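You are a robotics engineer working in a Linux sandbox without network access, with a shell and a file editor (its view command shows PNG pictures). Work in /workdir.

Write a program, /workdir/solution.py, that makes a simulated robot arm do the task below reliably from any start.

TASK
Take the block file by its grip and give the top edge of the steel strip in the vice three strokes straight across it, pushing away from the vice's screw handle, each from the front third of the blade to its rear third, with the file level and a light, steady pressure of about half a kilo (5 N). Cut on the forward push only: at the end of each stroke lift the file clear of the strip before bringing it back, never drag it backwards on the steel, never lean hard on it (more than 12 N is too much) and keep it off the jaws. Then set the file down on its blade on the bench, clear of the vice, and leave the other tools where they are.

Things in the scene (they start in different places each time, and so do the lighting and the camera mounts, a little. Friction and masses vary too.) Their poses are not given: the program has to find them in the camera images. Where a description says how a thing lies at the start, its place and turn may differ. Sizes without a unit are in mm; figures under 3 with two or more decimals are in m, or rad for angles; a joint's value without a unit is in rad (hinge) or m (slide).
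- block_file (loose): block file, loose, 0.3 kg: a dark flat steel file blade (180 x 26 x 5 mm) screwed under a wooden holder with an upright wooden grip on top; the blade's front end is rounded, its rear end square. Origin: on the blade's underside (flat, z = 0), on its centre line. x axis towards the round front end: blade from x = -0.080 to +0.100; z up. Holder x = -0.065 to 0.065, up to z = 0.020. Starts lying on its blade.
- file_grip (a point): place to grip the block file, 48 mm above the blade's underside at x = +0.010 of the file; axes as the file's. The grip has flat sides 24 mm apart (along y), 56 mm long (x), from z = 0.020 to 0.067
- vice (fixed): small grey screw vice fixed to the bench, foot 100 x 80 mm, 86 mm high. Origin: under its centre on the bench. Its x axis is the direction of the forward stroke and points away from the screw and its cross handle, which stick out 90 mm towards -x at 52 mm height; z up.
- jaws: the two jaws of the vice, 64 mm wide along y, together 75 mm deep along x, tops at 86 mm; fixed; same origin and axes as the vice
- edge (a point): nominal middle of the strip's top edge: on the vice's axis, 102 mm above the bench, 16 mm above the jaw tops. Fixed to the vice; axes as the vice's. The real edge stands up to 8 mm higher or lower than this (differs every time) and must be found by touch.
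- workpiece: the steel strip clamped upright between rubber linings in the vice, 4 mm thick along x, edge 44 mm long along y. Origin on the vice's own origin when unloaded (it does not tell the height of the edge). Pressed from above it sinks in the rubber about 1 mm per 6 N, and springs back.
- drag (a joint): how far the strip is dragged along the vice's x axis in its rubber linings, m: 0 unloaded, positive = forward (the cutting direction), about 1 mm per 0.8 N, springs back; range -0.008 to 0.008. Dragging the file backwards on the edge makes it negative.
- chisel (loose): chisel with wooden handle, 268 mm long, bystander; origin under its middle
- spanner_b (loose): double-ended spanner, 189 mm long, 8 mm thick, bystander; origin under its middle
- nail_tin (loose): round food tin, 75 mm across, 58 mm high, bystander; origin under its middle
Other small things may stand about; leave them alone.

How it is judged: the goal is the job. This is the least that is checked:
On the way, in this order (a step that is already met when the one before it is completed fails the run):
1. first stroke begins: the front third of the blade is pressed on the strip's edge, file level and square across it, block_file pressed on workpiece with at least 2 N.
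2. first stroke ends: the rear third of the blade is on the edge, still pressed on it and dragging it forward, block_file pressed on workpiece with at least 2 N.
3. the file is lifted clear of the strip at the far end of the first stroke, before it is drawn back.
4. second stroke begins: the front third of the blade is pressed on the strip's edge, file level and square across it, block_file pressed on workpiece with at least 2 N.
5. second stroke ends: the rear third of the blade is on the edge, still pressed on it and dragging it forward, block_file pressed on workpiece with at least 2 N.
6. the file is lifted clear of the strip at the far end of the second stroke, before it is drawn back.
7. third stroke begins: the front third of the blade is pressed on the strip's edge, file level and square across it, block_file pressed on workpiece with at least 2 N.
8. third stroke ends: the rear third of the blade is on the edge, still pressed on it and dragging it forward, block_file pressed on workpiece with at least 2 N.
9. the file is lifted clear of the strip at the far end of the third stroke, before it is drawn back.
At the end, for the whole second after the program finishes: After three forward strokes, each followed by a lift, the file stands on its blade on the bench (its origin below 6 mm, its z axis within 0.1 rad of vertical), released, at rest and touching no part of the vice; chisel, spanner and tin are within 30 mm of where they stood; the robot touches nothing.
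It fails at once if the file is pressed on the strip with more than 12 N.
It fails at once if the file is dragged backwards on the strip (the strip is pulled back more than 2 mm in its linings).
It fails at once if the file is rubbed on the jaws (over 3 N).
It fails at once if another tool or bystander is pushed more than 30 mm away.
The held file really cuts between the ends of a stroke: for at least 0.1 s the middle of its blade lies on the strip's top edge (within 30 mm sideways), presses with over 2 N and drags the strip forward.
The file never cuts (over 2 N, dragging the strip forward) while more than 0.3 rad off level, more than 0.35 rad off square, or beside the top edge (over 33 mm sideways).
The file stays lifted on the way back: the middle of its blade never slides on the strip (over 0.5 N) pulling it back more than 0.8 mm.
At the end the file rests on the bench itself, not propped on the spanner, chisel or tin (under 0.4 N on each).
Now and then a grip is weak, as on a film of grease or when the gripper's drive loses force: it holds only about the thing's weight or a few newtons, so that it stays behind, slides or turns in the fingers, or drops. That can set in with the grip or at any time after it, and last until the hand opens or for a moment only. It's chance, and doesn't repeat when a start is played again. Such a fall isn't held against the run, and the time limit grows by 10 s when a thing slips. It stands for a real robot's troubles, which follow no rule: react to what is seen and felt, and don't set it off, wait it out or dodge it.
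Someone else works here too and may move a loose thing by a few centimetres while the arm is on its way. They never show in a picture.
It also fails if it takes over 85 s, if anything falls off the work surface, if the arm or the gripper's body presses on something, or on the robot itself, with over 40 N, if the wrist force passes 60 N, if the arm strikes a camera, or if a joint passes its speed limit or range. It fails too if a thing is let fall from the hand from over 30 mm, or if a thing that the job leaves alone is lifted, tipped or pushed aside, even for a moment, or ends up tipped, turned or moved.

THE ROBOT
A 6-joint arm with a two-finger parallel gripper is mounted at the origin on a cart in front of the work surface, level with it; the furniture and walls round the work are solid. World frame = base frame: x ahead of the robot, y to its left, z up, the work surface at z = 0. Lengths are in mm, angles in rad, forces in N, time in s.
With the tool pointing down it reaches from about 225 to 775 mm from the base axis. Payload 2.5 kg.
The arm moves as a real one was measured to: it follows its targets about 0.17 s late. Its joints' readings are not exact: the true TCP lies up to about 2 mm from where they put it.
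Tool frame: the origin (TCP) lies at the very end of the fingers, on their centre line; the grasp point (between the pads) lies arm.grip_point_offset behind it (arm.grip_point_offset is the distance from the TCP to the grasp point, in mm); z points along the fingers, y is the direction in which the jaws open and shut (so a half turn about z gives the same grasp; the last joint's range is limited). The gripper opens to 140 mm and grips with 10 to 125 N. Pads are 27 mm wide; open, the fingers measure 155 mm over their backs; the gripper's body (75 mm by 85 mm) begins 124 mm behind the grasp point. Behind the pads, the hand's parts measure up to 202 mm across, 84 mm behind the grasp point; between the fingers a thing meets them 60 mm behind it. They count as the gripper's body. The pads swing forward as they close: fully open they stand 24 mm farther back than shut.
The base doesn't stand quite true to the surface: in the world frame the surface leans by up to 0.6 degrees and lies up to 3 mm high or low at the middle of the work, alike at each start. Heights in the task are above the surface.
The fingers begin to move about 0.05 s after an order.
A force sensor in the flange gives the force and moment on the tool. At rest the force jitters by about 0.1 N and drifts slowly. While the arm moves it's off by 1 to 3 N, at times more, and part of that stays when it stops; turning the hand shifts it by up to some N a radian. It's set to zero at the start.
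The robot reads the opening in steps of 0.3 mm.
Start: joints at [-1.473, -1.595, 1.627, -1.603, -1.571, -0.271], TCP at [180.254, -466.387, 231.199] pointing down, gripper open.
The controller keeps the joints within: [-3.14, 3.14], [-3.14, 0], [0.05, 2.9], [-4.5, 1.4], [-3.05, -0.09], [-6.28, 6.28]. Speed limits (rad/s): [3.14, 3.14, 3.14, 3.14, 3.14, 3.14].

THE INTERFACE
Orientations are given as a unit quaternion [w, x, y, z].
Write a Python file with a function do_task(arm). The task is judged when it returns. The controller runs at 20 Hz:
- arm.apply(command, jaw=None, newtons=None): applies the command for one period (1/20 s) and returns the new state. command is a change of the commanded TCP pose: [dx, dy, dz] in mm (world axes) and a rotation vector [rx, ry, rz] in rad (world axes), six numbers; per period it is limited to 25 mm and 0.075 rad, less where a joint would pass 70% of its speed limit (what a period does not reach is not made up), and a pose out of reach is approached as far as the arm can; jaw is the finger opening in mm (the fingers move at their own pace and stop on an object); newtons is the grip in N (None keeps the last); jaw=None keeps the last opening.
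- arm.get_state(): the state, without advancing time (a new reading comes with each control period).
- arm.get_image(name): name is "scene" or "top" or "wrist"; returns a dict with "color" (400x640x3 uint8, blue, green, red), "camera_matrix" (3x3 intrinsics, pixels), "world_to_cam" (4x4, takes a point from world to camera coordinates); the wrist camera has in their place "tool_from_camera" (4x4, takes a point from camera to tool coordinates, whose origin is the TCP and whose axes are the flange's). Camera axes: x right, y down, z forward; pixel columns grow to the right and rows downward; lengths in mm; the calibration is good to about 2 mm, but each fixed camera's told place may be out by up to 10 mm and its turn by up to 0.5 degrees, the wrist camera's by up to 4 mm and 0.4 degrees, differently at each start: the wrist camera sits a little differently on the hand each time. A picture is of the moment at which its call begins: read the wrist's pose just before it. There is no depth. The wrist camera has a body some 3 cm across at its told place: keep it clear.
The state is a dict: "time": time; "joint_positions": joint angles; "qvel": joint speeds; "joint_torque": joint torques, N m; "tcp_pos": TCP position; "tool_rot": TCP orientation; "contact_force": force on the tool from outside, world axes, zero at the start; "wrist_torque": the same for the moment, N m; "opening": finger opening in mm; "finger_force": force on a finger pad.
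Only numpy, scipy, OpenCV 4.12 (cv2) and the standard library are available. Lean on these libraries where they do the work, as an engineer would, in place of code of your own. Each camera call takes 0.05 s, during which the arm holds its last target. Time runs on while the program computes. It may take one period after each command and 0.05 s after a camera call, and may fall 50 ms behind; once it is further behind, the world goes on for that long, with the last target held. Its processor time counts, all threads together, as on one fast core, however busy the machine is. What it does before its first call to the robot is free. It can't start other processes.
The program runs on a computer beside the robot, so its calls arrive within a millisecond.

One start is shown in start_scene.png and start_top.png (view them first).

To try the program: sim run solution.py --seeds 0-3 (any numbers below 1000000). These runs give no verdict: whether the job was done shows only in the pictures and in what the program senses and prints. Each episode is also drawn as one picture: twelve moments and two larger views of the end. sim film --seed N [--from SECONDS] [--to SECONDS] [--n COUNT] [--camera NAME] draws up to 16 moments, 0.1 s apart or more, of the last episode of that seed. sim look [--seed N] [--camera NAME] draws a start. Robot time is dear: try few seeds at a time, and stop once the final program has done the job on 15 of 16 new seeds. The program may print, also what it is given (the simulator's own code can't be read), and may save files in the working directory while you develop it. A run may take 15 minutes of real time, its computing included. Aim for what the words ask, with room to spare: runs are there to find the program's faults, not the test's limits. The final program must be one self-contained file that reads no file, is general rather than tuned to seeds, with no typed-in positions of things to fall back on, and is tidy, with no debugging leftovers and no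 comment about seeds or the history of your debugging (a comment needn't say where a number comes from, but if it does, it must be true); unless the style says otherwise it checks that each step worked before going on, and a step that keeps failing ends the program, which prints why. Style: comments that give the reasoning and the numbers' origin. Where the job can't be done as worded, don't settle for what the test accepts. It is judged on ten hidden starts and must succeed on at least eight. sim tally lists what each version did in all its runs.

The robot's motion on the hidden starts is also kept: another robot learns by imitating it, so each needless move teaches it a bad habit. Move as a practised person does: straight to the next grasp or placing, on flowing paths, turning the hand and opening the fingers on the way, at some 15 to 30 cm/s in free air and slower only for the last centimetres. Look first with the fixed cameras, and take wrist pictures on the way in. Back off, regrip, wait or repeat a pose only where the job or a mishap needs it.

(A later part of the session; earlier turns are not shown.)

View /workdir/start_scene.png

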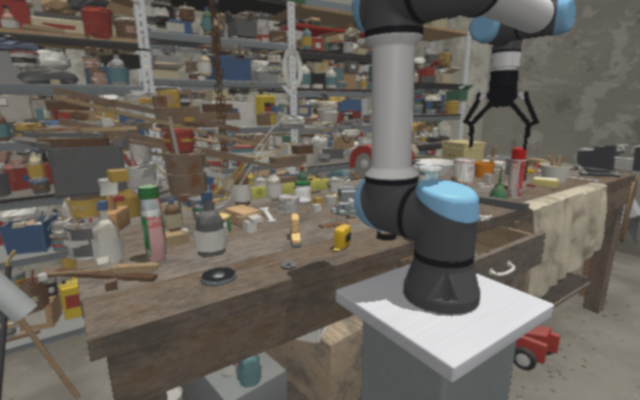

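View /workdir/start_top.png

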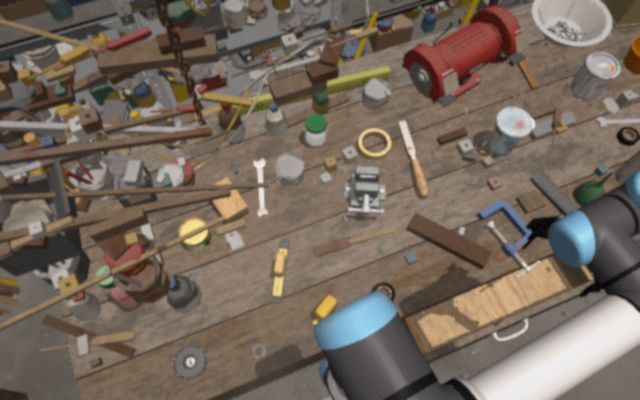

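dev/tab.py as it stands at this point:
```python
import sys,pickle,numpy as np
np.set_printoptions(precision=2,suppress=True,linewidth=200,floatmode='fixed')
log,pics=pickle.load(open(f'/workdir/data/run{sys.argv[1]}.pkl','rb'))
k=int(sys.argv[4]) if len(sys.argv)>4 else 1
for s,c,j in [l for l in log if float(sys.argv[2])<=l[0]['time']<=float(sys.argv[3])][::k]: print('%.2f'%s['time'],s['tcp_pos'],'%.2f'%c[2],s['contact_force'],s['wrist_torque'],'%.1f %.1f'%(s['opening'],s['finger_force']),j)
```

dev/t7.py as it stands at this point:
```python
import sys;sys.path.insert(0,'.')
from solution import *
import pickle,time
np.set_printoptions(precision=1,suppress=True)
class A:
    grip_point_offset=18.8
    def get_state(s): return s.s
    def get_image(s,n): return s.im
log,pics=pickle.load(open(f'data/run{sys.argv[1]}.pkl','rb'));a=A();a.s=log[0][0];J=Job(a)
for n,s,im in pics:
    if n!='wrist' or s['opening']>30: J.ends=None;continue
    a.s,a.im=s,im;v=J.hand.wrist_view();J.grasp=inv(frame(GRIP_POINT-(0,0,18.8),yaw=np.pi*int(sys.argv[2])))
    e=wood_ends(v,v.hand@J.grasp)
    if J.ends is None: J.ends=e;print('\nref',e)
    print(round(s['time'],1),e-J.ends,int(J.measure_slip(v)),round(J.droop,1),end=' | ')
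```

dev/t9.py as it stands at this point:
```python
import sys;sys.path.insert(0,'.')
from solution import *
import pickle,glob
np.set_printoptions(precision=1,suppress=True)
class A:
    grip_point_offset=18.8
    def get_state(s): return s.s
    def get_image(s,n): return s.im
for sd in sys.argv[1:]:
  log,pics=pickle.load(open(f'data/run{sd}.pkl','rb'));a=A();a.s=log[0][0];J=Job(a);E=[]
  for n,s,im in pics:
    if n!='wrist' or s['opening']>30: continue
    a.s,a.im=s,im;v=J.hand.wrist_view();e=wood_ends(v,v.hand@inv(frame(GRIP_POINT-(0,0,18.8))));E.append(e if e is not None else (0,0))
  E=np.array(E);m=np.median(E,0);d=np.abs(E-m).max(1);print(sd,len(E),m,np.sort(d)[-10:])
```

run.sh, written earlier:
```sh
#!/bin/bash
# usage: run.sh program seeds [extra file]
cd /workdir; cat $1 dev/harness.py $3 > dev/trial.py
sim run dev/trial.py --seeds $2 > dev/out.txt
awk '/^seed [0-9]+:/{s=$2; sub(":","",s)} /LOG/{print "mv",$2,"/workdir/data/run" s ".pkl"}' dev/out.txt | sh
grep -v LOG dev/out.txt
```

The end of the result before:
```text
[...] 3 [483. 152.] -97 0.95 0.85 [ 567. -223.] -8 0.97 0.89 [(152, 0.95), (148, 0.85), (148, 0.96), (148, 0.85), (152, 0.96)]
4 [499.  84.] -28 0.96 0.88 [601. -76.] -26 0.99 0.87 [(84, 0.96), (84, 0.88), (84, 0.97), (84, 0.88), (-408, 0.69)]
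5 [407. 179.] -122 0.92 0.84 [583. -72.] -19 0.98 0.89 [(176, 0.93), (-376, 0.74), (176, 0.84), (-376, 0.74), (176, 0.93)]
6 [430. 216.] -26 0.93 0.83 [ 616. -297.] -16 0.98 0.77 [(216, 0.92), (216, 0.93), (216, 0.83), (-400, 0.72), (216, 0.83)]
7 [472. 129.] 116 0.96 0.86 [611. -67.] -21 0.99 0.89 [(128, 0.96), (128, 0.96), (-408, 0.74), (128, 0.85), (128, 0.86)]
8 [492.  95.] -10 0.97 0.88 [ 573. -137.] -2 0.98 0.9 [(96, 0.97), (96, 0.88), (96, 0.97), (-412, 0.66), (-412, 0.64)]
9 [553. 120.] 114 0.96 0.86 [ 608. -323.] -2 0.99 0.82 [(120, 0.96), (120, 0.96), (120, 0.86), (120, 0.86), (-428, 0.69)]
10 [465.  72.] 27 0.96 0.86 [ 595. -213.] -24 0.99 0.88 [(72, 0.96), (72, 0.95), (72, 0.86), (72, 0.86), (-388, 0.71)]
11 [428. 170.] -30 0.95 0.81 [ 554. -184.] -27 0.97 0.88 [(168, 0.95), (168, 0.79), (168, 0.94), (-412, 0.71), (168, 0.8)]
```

```bash
cd /workdir; dev/run.sh solution.py 5-12 | grep -v drawn; python3 dev/plot.py 5,7
```

View /workdir/pics/a.png

```text
seed 5: ran (30.66 s, 0.31 s of it while the program computed)
  peaks (forces smoothed over 0.04 s; joint_speed as a share of its limit): {'wrist_N': 14.94, 'joint_speed': 0.45}
  printed:
    13.7 s: stroke at 5.3 N (3.8 to 6.2), edge at 96.1 mm
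    18.6 s: stroke at 5.4 N (3.9 to 6.6), edge at 96.1 mm
    23.5 s: stroke at 5.3 N (3.9 to 6.2), edge at 96.2 mm
    Done: three strokes made, and the file stands on the bench.
seed 6: ran (31.66 s, 0.26 s of it while the program computed)
  peaks (forces smoothed over 0.04 s; joint_speed as a share of its limit): {'wrist_N': 10.41, 'joint_speed': 0.3}
  printed:
    13.6 s: stroke at 5.2 N (3.8 to 6.0), edge at 107.1 mm
    18.5 s: stroke at 5.1 N (3.9 to 5.7), edge at 107.1 mm
    23.4 s: stroke at 5.2 N (4.0 to 6.0), edge at 107.1 mm
    Done: three strokes made, and the file stands on the bench.
seed 7: ran (30.14 s, 0.24 s of it while the program computed)
  peaks (forces smoothed over 0.04 s; joint_speed as a share of its limit): {'wrist_N': 12.03, 'joint_speed': 0.33}
  printed:
    12.6 s: stroke at 4.8 N (4.0 to 5.5), edge at 108.2 mm
    17.5 s: stroke at 5.1 N (4.0 to 5.7), edge at 108.3 mm
    22.4 s: stroke at 5.1 N (3.8 to 5.6), edge at 108.3 mm
    Done: three strokes made, and the file stands on the bench.
seed 8: ran (29.78 s, 0.28 s of it while the program computed)
  peaks (forces smoothed over 0.04 s; joint_speed as a share of its limit): {'wrist_N': 17.33, 'joint_speed': 0.27}; upsets: ['block_file was moved 16 mm at 2.8 s']
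  printed:
    13.1 s: stroke at 5.0 N (3.8 to 6.2), edge at 96.8 mm
    18.0 s: stroke at 5.1 N (4.1 to 6.0), edge at 96.8 mm
    23.0 s: stroke at 5.1 N (4.1 to 6.0), edge at 96.8 mm
    Done: three strokes made, and the file stands on the bench.
seed 9: ran (32.07 s, 0.27 s of it while the program computed)
  peaks (forces smoothed over 0.04 s; joint_speed as a share of its limit): {'wrist_N': 11.82, 'joint_speed': 0.26}; upsets: ['block_file was moved 22 mm at 3.0 s']
  printed:
    14.6 s: stroke at 5.0 N (4.0 to 5.6), edge at 96.8 mm
    19.5 s: stroke at 5.2 N (4.1 to 5.9), edge at 96.7 mm
    24.4 s: stroke at 5.2 N (4.0 to 6.0), edge at 96.7 mm
    Done: three strokes made, and the file stands on the bench.
seed 10: ran (29.55 s, 0.3 s of it while the program computed)
  peaks (forces smoothed over 0.04 s; joint_speed as a share of its limit): {'wrist_N': 20.48, 'joint_speed': 0.5}
  printed:
    12.5 s: stroke at 5.1 N (3.8 to 6.0), edge at 101.9 mm
    17.4 s: stroke at 5.3 N (3.9 to 6.3), edge at 102.0 mm
    22.3 s: stroke at 5.1 N (4.0 to 6.2), edge at 102.0 mm
    Done: three strokes made, and the file stands on the bench.
seed 11: ran (30.7 s, 0.25 s of it while the program computed)
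  peaks (forces smoothed over 0.04 s; joint_speed as a share of its limit): {'wrist_N': 14.46, 'joint_speed': 0.3}
  printed:
    5.3 s, after 0 strokes: the grip has gone weak
    13.4 s: stroke at 5.0 N (4.0 to 6.1), edge at 110.6 mm
    18.3 s: stroke at 4.9 N (4.1 to 5.8), edge at 110.6 mm
    23.2 s: stroke at 4.9 N (4.0 to 5.6), edge at 110.7 mm
    Done: three strokes made, and the file stands on the bench.
seed 12: ran (40.27 s, 0.27 s of it while the program computed)
  peaks (forces smoothed over 0.04 s; joint_speed as a share of its limit): {'wrist_N': 11.1, 'joint_speed': 0.25}
  printed:
    11.1 s, after 0 strokes: the file gives way in the fingers
    23.3 s: stroke at 5.0 N (4.3 to 6.0), edge at 109.5 mm
    28.3 s: stroke at 4.9 N (4.1 to 5.7), edge at 109.6 mm
    33.2 s: stroke at 4.9 N (4.0 to 5.7), edge at 109.6 mm
    Done: three strokes made, and the file stands on the bench.
8 run
```

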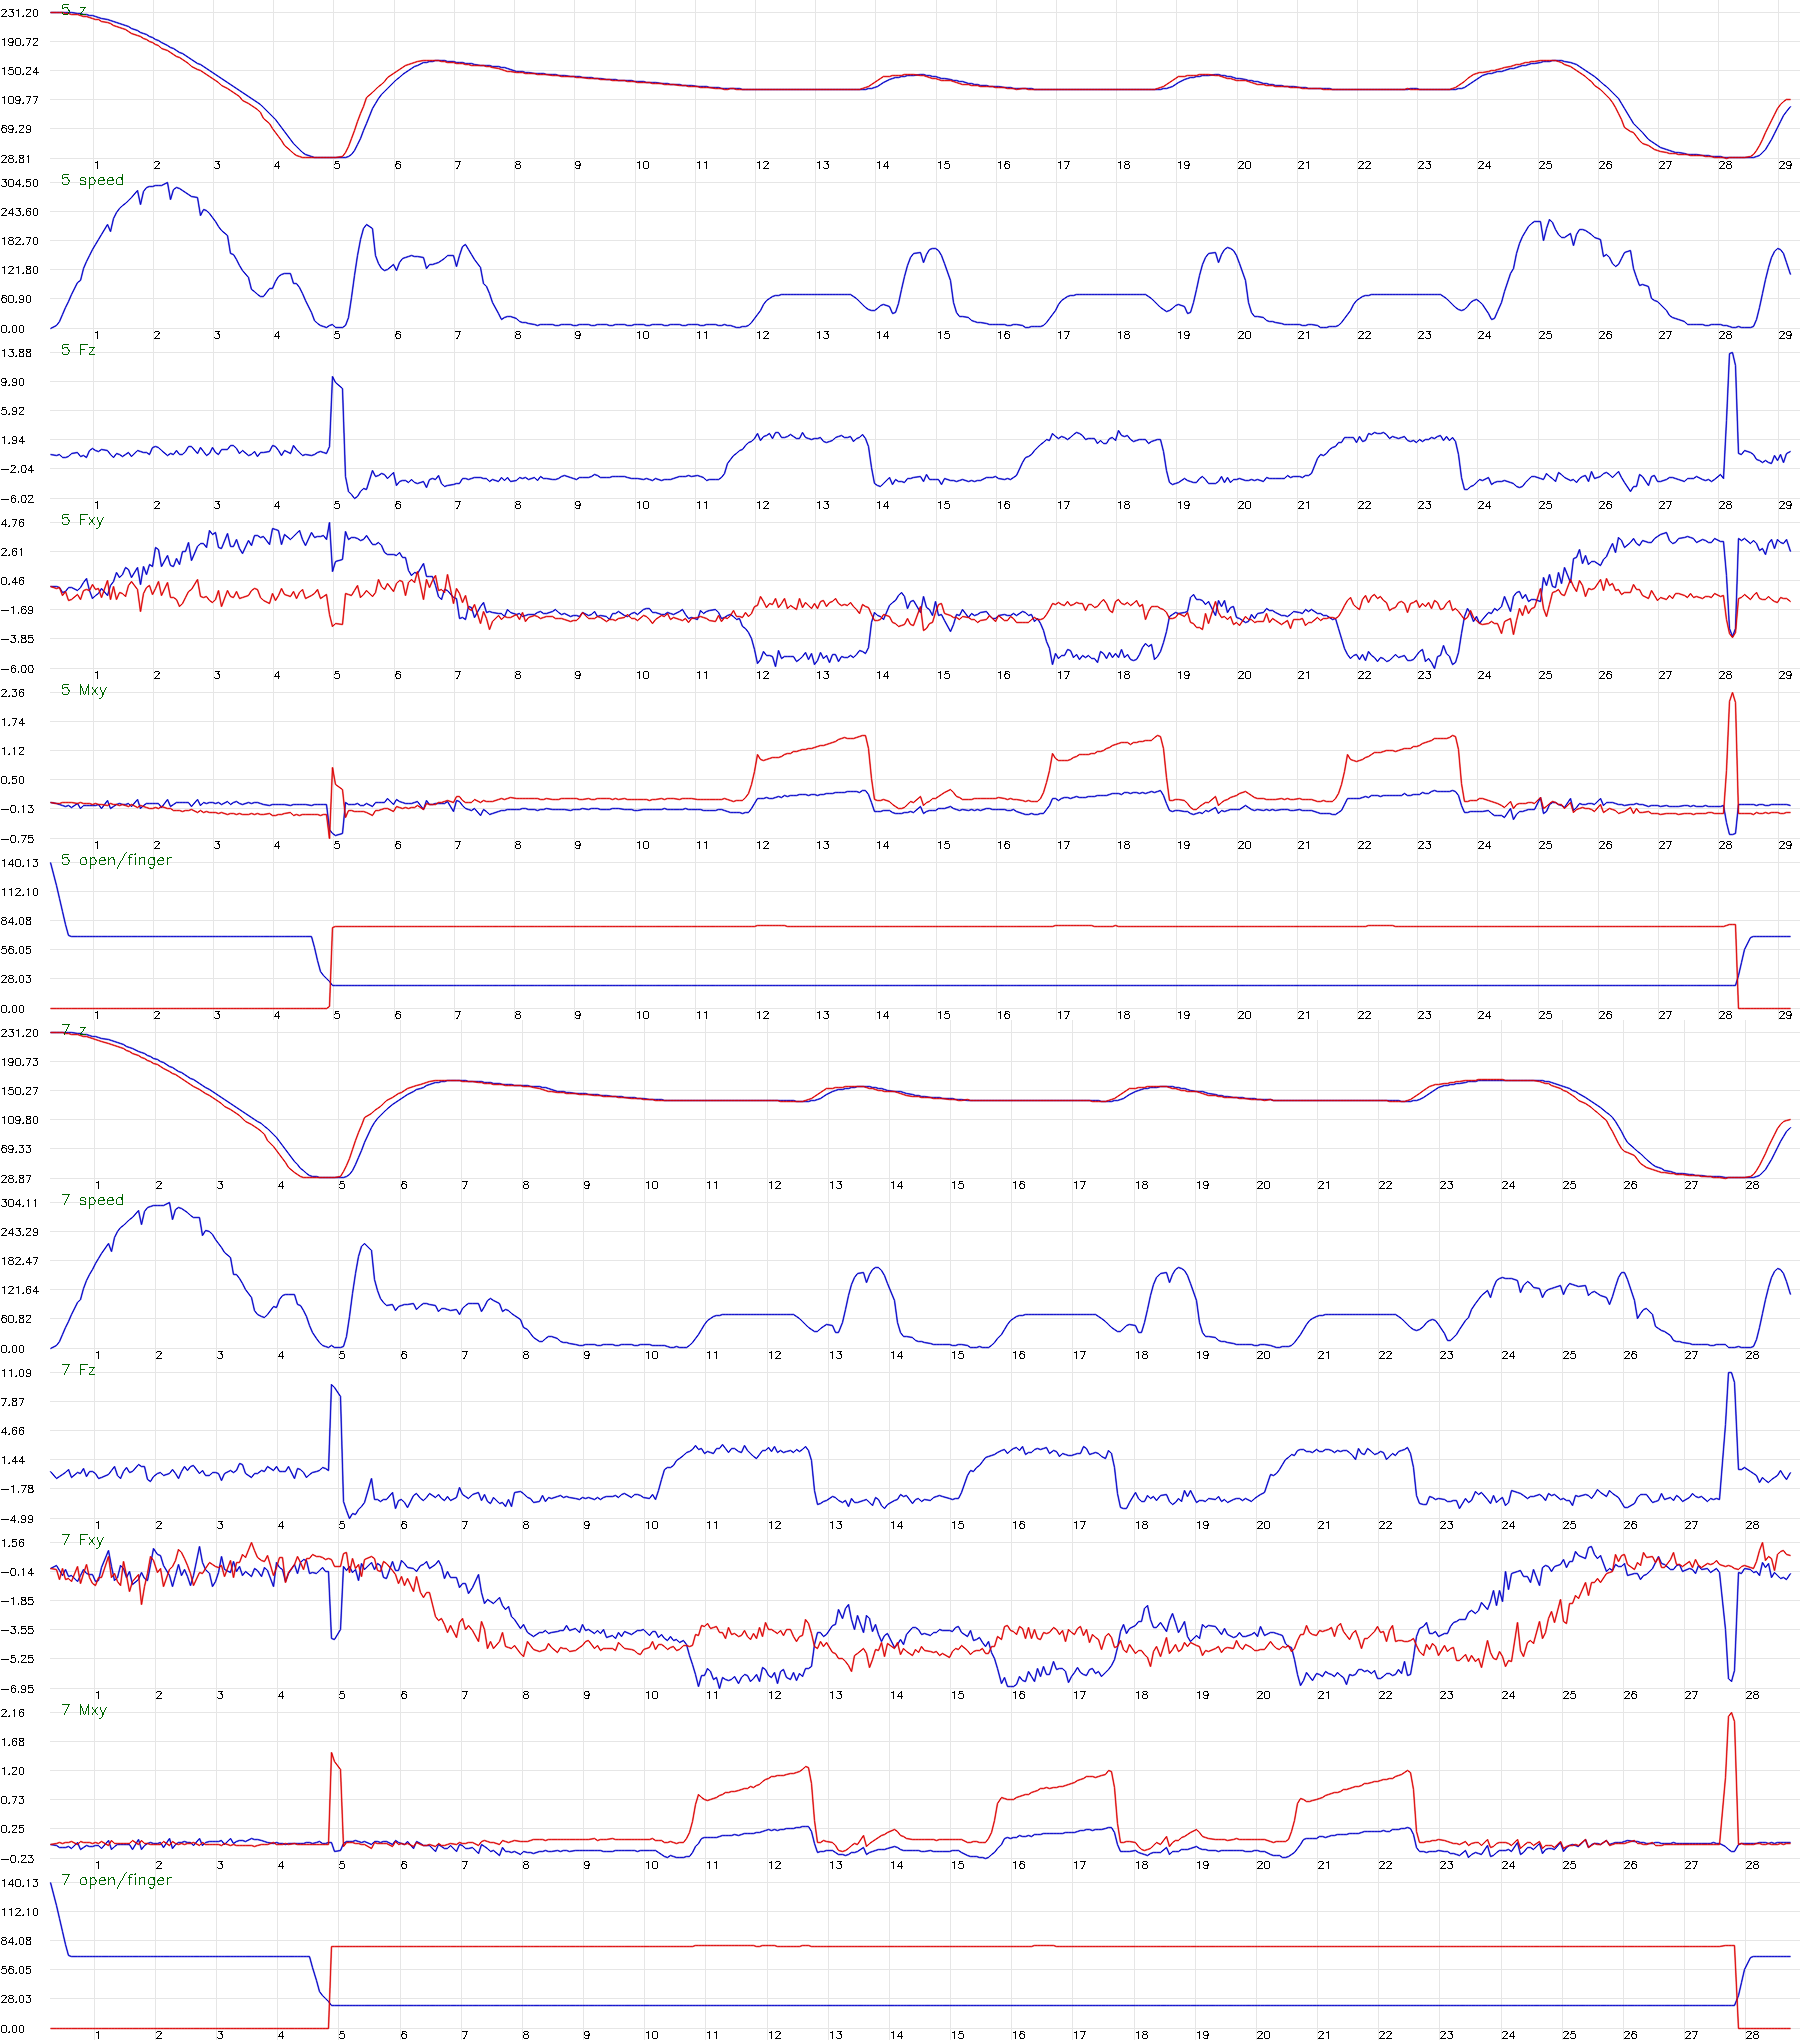

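```bash
cd /workdir; python3 dev/tab.py 12 9.8 11.8; sim film --seed 5 --from 11.4 --to 15.5 --n 12 --camera wrist; sim film --seed 7 --from 10 --to 14 --n 8 --camera nonsense; ls -t pics | head -4
```

```text
9.84 [ 559.65 -217.23  136.43] 136.15 [-1.27 -0.58  0.57] [ 0.25  0.51 -0.05] 21.5 77.9 0
9.89 [ 559.65 -217.22  136.32] 136.04 [-1.22 -0.56  0.47] [ 0.26  0.54 -0.05] 21.5 77.9 0
9.94 [ 559.66 -217.23  136.20] 135.92 [-0.82 -0.84  0.20] [ 0.20  0.39 -0.05] 21.5 78.0 0
9.99 [ 559.66 -217.23  136.07] 135.79 [-1.07 -0.35  0.41] [ 0.22  0.45 -0.04] 21.5 77.9 0
10.04 [ 559.66 -217.23  135.96] 135.67 [-1.14 -0.74  0.59] [ 0.23  0.48 -0.04] 21.5 77.9 0
10.09 [ 559.65 -217.23  135.84] 135.56 [-1.13 -0.58  0.09] [ 0.24  0.49 -0.05] 21.5 77.9 0
10.14 [ 559.65 -217.23  135.72] 135.42 [-1.04 -0.61  0.34] [ 0.25  0.52 -0.04] 21.5 77.9 0
10.19 [ 559.64 -217.23  135.60] 135.30 [-1.11 -0.50  0.39] [ 0.25  0.55 -0.05] 21.5 77.9 0
10.24 [ 559.64 -217.23  135.48] 135.18 [-1.14 -0.32  0.34] [ 0.26  0.56 -0.06] 21.5 77.9 0
10.29 [ 559.64 -217.22  135.36] 135.06 [-1.34 -0.36  0.15] [ 0.26  0.58 -0.05] 21.5 77.9 0
10.34 [ 559.63 -217.23  135.24] 134.93 [-1.43 -0.26  0.60] [ 0.28  0.61 -0.05] 21.5 77.9 0
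10.39 [ 559.63 -217.22  135.12] 134.83 [-1.22 -0.19  0.65] [ 0.29  0.62 -0.05] 21.5 77.9 0
10.44 [ 559.63 -217.22  135.00] 134.73 [-1.47 -0.13  0.87] [ 0.27  0.64 -0.06] 21.5 77.9 0
10.49 [ 559.62 -217.22  134.89] 134.64 [-1.29 -0.27  0.55] [ 0.29  0.65 -0.05] 21.5 77.9 0
10.54 [ 559.62 -217.22  134.78] 134.52 [-1.75 -0.25  0.78] [ 0.30  0.67 -0.05] 21.5 77.9 0
10.59 [ 559.62 -217.22  134.68] 134.41 [-1.55 -0.21  0.93] [ 0.30  0.68 -0.05] 21.5 77.9 0
10.64 [ 559.61 -217.21  134.57] 134.32 [-1.54 -0.32  0.91] [ 0.31  0.70 -0.05] 21.5 77.9 0
10.69 [ 559.61 -217.22  134.46] 134.23 [-1.48 -0.11  1.00] [ 0.32  0.71 -0.05] 21.5 77.9 0
10.74 [ 559.60 -217.22  134.37] 134.13 [-1.93 -0.60  0.95] [ 0.34  0.72 -0.05] 21.5 77.9 0
10.79 [ 559.60 -217.21  134.28] 136.35 [-1.93 -0.58  0.74] [ 0.32  0.72 -0.05] 21.5 77.9 0
10.84 [ 559.54 -217.17  134.50] 141.90 [-0.83 -1.01 -0.71] [ 0.23  0.44 -0.06] 21.5 78.0 0
10.89 [ 559.53 -217.12  135.77] 149.12 [ 0.44 -1.27 -3.60] [ 0.06 -0.00 -0.05] 21.5 78.0 0
10.94 [ 559.50 -217.09  138.75] 156.34 [ 0.12 -0.94 -3.93] [ 0.05  0.02 -0.05] 21.5 78.0 0
10.99 [ 559.55 -217.13  143.39] 161.93 [ 1.27 -1.00 -2.76] [ 0.03  0.02 -0.05] 21.5 78.0 0
11.04 [ 559.68 -217.21  148.94] 164.20 [ 0.68 -1.07 -2.49] [ 0.02  0.02 -0.04] 21.5 78.0 0
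11.09 [ 559.84 -217.31  154.22] 164.20 [ 0.77 -1.13 -1.54] [ 0.03  0.00 -0.04] 21.5 78.0 0
11.19 [ 559.92 -217.34  160.73] 166.14 [ 0.84 -1.65 -2.64] [ 0.02  0.02 -0.05] 21.5 78.0 0
11.24 [ 559.82 -217.06  162.41] 167.89 [ 0.57 -1.83 -2.44] [-0.01  0.02 -0.07] 21.5 78.0 0
11.29 [ 559.65 -216.30  163.97] 169.45 [ 0.51 -1.73 -3.37] [-0.08 -0.01 -0.04] 21.5 78.0 0
11.34 [ 559.45 -214.48  165.56] 170.82 [ 0.50 -2.23 -3.12] [-0.10  0.00 -0.06] 21.5 78.0 0
11.39 [ 559.15 -211.32  167.13] 172.03 [-0.07 -1.62 -2.94] [-0.12 -0.00 -0.05] 21.5 78.0 0
11.44 [ 558.73 -206.69  168.61] 173.55 [ 0.27 -3.06 -2.45] [-0.20 -0.02 -0.04] 21.5 78.0 0
11.54 [ 557.57 -192.76  171.32] 174.74 [ 0.91 -1.50 -2.12] [ 0.09 -0.00 -0.06] 21.5 78.0 0
11.59 [ 556.91 -185.33  172.34] 175.38 [ 0.51 -2.96 -1.40] [-0.20 -0.01 -0.05] 21.5 78.1 0
11.64 [ 556.10 -176.08  173.24] 175.90 [ 0.82 -2.64 -2.35] [-0.06  0.00 -0.05] 21.5 78.1 0
11.69 [ 555.23 -165.83  174.08] 176.31 [ 0.23 -1.16 -2.72] [-0.02 -0.01 -0.04] 21.5 78.1 0
11.74 [ 554.27 -155.00  174.78] 176.62 [-0.08 -0.90 -2.38] [ 0.02  0.01 -0.05] 21.5 78.1 0
11.79 [ 553.27 -143.87  175.37] 176.85 [ 0.04 -1.27 -3.18] [ 0.05  0.02 -0.05] 21.5 78.1 0
picture: /workdir/pics/part_1_5.png
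part_1_5.png
a.png
film_31_12.png
film_31_11.png
refused: cameras: scene, top, wrist
```

View /workdir/pics/part_1_5.png

```bash
cd /workdir; python3 dev/tab.py 12 8.6 9.9; python3 dev/t7.py 12 1 | head -3;  python3 dev/t9.py 5 6 7 8 9 10 11 12; python3 dev/plot.py 12,11 4 23
```

View /workdir/pics/a.png

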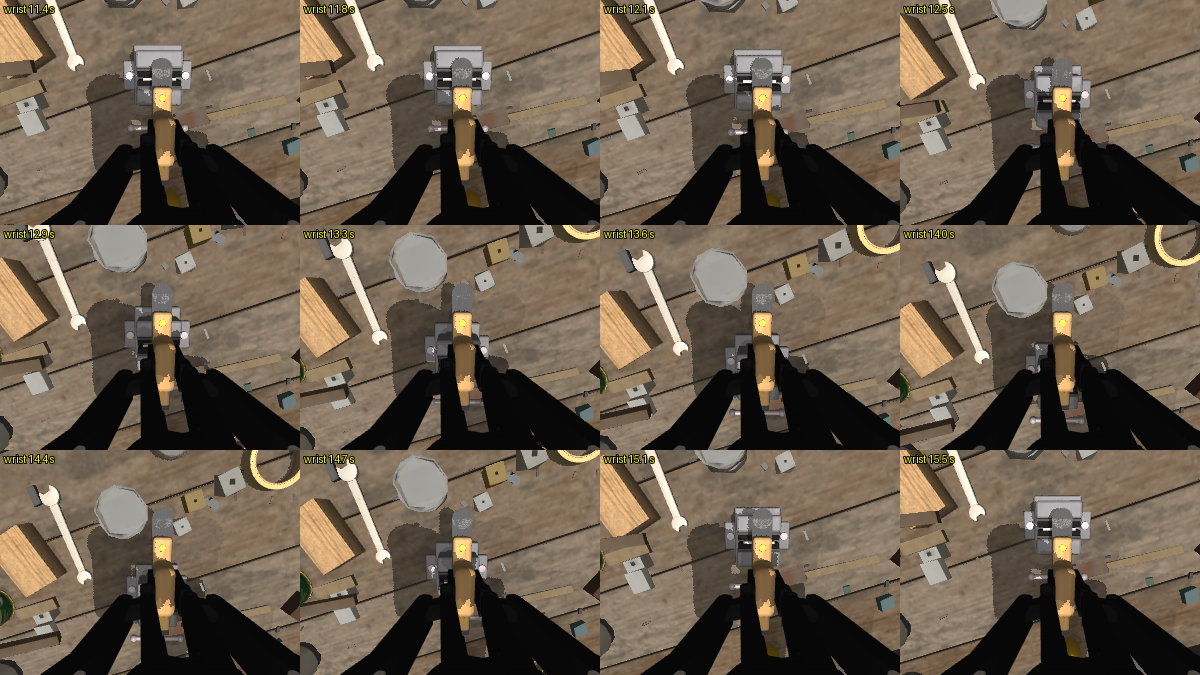

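```text
8.64 [ 559.70 -217.22  142.14] 141.22 [ 0.80 -0.98 -2.31] [ 0.04  0.00 -0.04] 21.8 78.2 0
8.69 [ 559.69 -217.22  141.78] 140.82 [ 0.49 -0.99 -2.37] [ 0.04  0.01 -0.04] 21.8 78.2 0
8.79 [ 559.69 -217.21  141.06] 140.42 [ 0.53 -0.93 -2.35] [ 0.04 -0.00 -0.04] 21.8 78.2 0
8.84 [ 559.69 -217.21  140.78] 140.02 [ 0.25 -0.93 -2.19] [ 0.05 -0.01 -0.03] 21.8 78.2 0
8.89 [ 559.69 -217.22  140.48] 139.62 [ 0.19 -1.20 -2.08] [ 0.04 -0.02 -0.03] 21.8 78.2 0
8.94 [ 559.69 -217.22  140.13] 139.22 [ 0.53 -1.03 -2.20] [ 0.05 -0.01 -0.03] 21.8 78.2 0
8.99 [ 559.69 -217.22  139.78] 138.82 [ 0.56 -1.04 -2.15] [ 0.04 -0.02 -0.04] 21.8 78.2 0
9.09 [ 559.68 -217.21  139.06] 138.42 [ 0.63 -1.13 -2.16] [ 0.05 -0.00 -0.04] 21.8 78.2 0
9.14 [ 559.69 -217.22  138.79] 138.02 [ 0.71 -1.01 -1.58] [ 0.05  0.00 -0.04] 21.8 78.2 0
9.19 [ 559.72 -217.24  138.53] 137.62 [ 0.31 -1.24 -0.81] [ 0.07  0.06 -0.05] 21.8 78.2 0
9.24 [ 559.72 -217.25  138.24] 138.33 [-0.01 -1.07 -0.72] [ 0.12  0.15 -0.06] 21.8 78.0 0
9.29 [ 559.69 -217.23  138.04] 138.04 [ 0.19 -0.86 -0.61] [ 0.12  0.18 -0.05] 21.8 78.0 0
9.34 [ 559.69 -217.24  138.00] 137.13 [ 0.07 -0.95 -0.31] [ 0.13  0.18 -0.06] 21.8 78.0 0
9.39 [ 559.72 -217.25  137.86] 137.14 [-0.24 -0.84  0.00] [ 0.16  0.24 -0.05] 21.8 77.9 0
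9.44 [ 559.70 -217.25  137.57] 137.12 [-0.55 -0.92 -0.19] [ 0.18  0.31 -0.05] 21.8 77.9 0
9.49 [ 559.68 -217.23  137.34] 137.01 [-0.70 -0.82 -0.06] [ 0.20  0.34 -0.05] 21.8 77.9 0
9.54 [ 559.67 -217.23  137.18] 136.88 [-0.56 -0.72  0.15] [ 0.21  0.38 -0.06] 21.8 77.9 0
9.59 [ 559.67 -217.23  137.05] 136.75 [-0.84 -0.74  0.32] [ 0.22  0.41 -0.05] 21.8 77.9 0
9.64 [ 559.67 -217.23  136.92] 136.63 [-0.80 -0.79  0.41] [ 0.22  0.43 -0.06] 21.5 77.9 0
9.69 [ 559.66 -217.23  136.80] 136.51 [-1.05 -0.74  0.26] [ 0.23  0.45 -0.05] 21.5 77.9 0
9.74 [ 559.65 -217.23  136.67] 136.38 [-1.08 -0.58  0.48] [ 0.25  0.48 -0.05] 21.5 77.9 0
9.79 [ 559.65 -217.23  136.56] 136.27 [-1.26 -0.49  0.37] [ 0.26  0.49 -0.06] 21.5 77.9 0
9.84 [ 559.65 -217.23  136.43] 136.15 [-1.27 -0.58  0.57] [ 0.25  0.51 -0.05] 21.5 77.9 0
9.89 [ 559.65 -217.22  136.32] 136.04 [-1.22 -0.56  0.47] [ 0.26  0.54 -0.05] 21.5 77.9 0

ref [151. 325.]
4.8 [0. 0.] 0 0.0 | 5.3 [ 0.  -0.1] 0 0.0 | 5.8 [ 0.  -0.1] 0 0.0 | 6.3 [ 0. -0.] 0 0.0 | 6.8 [0. 0.] 0 0.0 | 7.2 [0. 0.] 0 0.0 | 7.5 [0. 0.] 0 0.0 | 7.8 [0. 0.] 0 0.0 | 8.1 [0. 0.] 0 0.0 | 8.4 [0. 0.] 0 0.0 | 8.7 [0. 0.] 0 0.0 | 9.0 [0. 0.] 0 0.0 | 11.1 [ -5. -12.] 1 20.7 | 11.4 [ -5. -12.] 1 20.7 | 11.9 [ -5. -12.] 1 20.7 | 12.4 [ -5. -12.] 1 20.7 | 12.8 [ -5.  -12.1] 1 20.8 | 13.1 [ -5.  -12.2] 1 20.9 | 13.4 [ -5.  -12.1] 1 20.8 | 13.7 [ -5.  -12.2] 1 20.9 | 14.0 [ -5.  -12.1] 1 20.8 | 14.3 [ -5.  -12.1] 1 20.8 | 14.6 [ -5.  -12.2] 1 20.9 | 14.9 [ -5.  -12.2] 1 20.9 | 15.2 [ -5.  -12.1] 1 20.8 | 
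5 44 [151. 322.] [0.  0.  0.  0.  0.  0.  0.8 0.8 0.8 0.9]
6 44 [151.  324.9] [0.6 0.7 0.7 0.8 0.9 0.9 0.9 0.9 0.9 0.9]
7 44 [121. 300.] [0.1 0.1 0.1 0.2 0.3 0.3 0.3 0.3 0.4 0.4]
8 42 [152. 324.] [0.1 0.1 0.1 0.1 0.1 0.2 0.2 0.2 0.3 0.3]
9 47 [122.3 300.2] [0.4 0.4 0.4 0.4 0.4 0.4 0.5 0.5 0.5 0.6]
10 41 [122. 299.] [0. 0. 0. 0. 0. 0. 0. 0. 0. 0.]
11 41 [153. 324.] [0. 0. 0. 0. 0. 0. 0. 0. 0. 9.]
12 62 [151. 325.] [12.  12.1 12.1 12.1 12.1 12.1 12.2 12.2 12.2 12.2]
```

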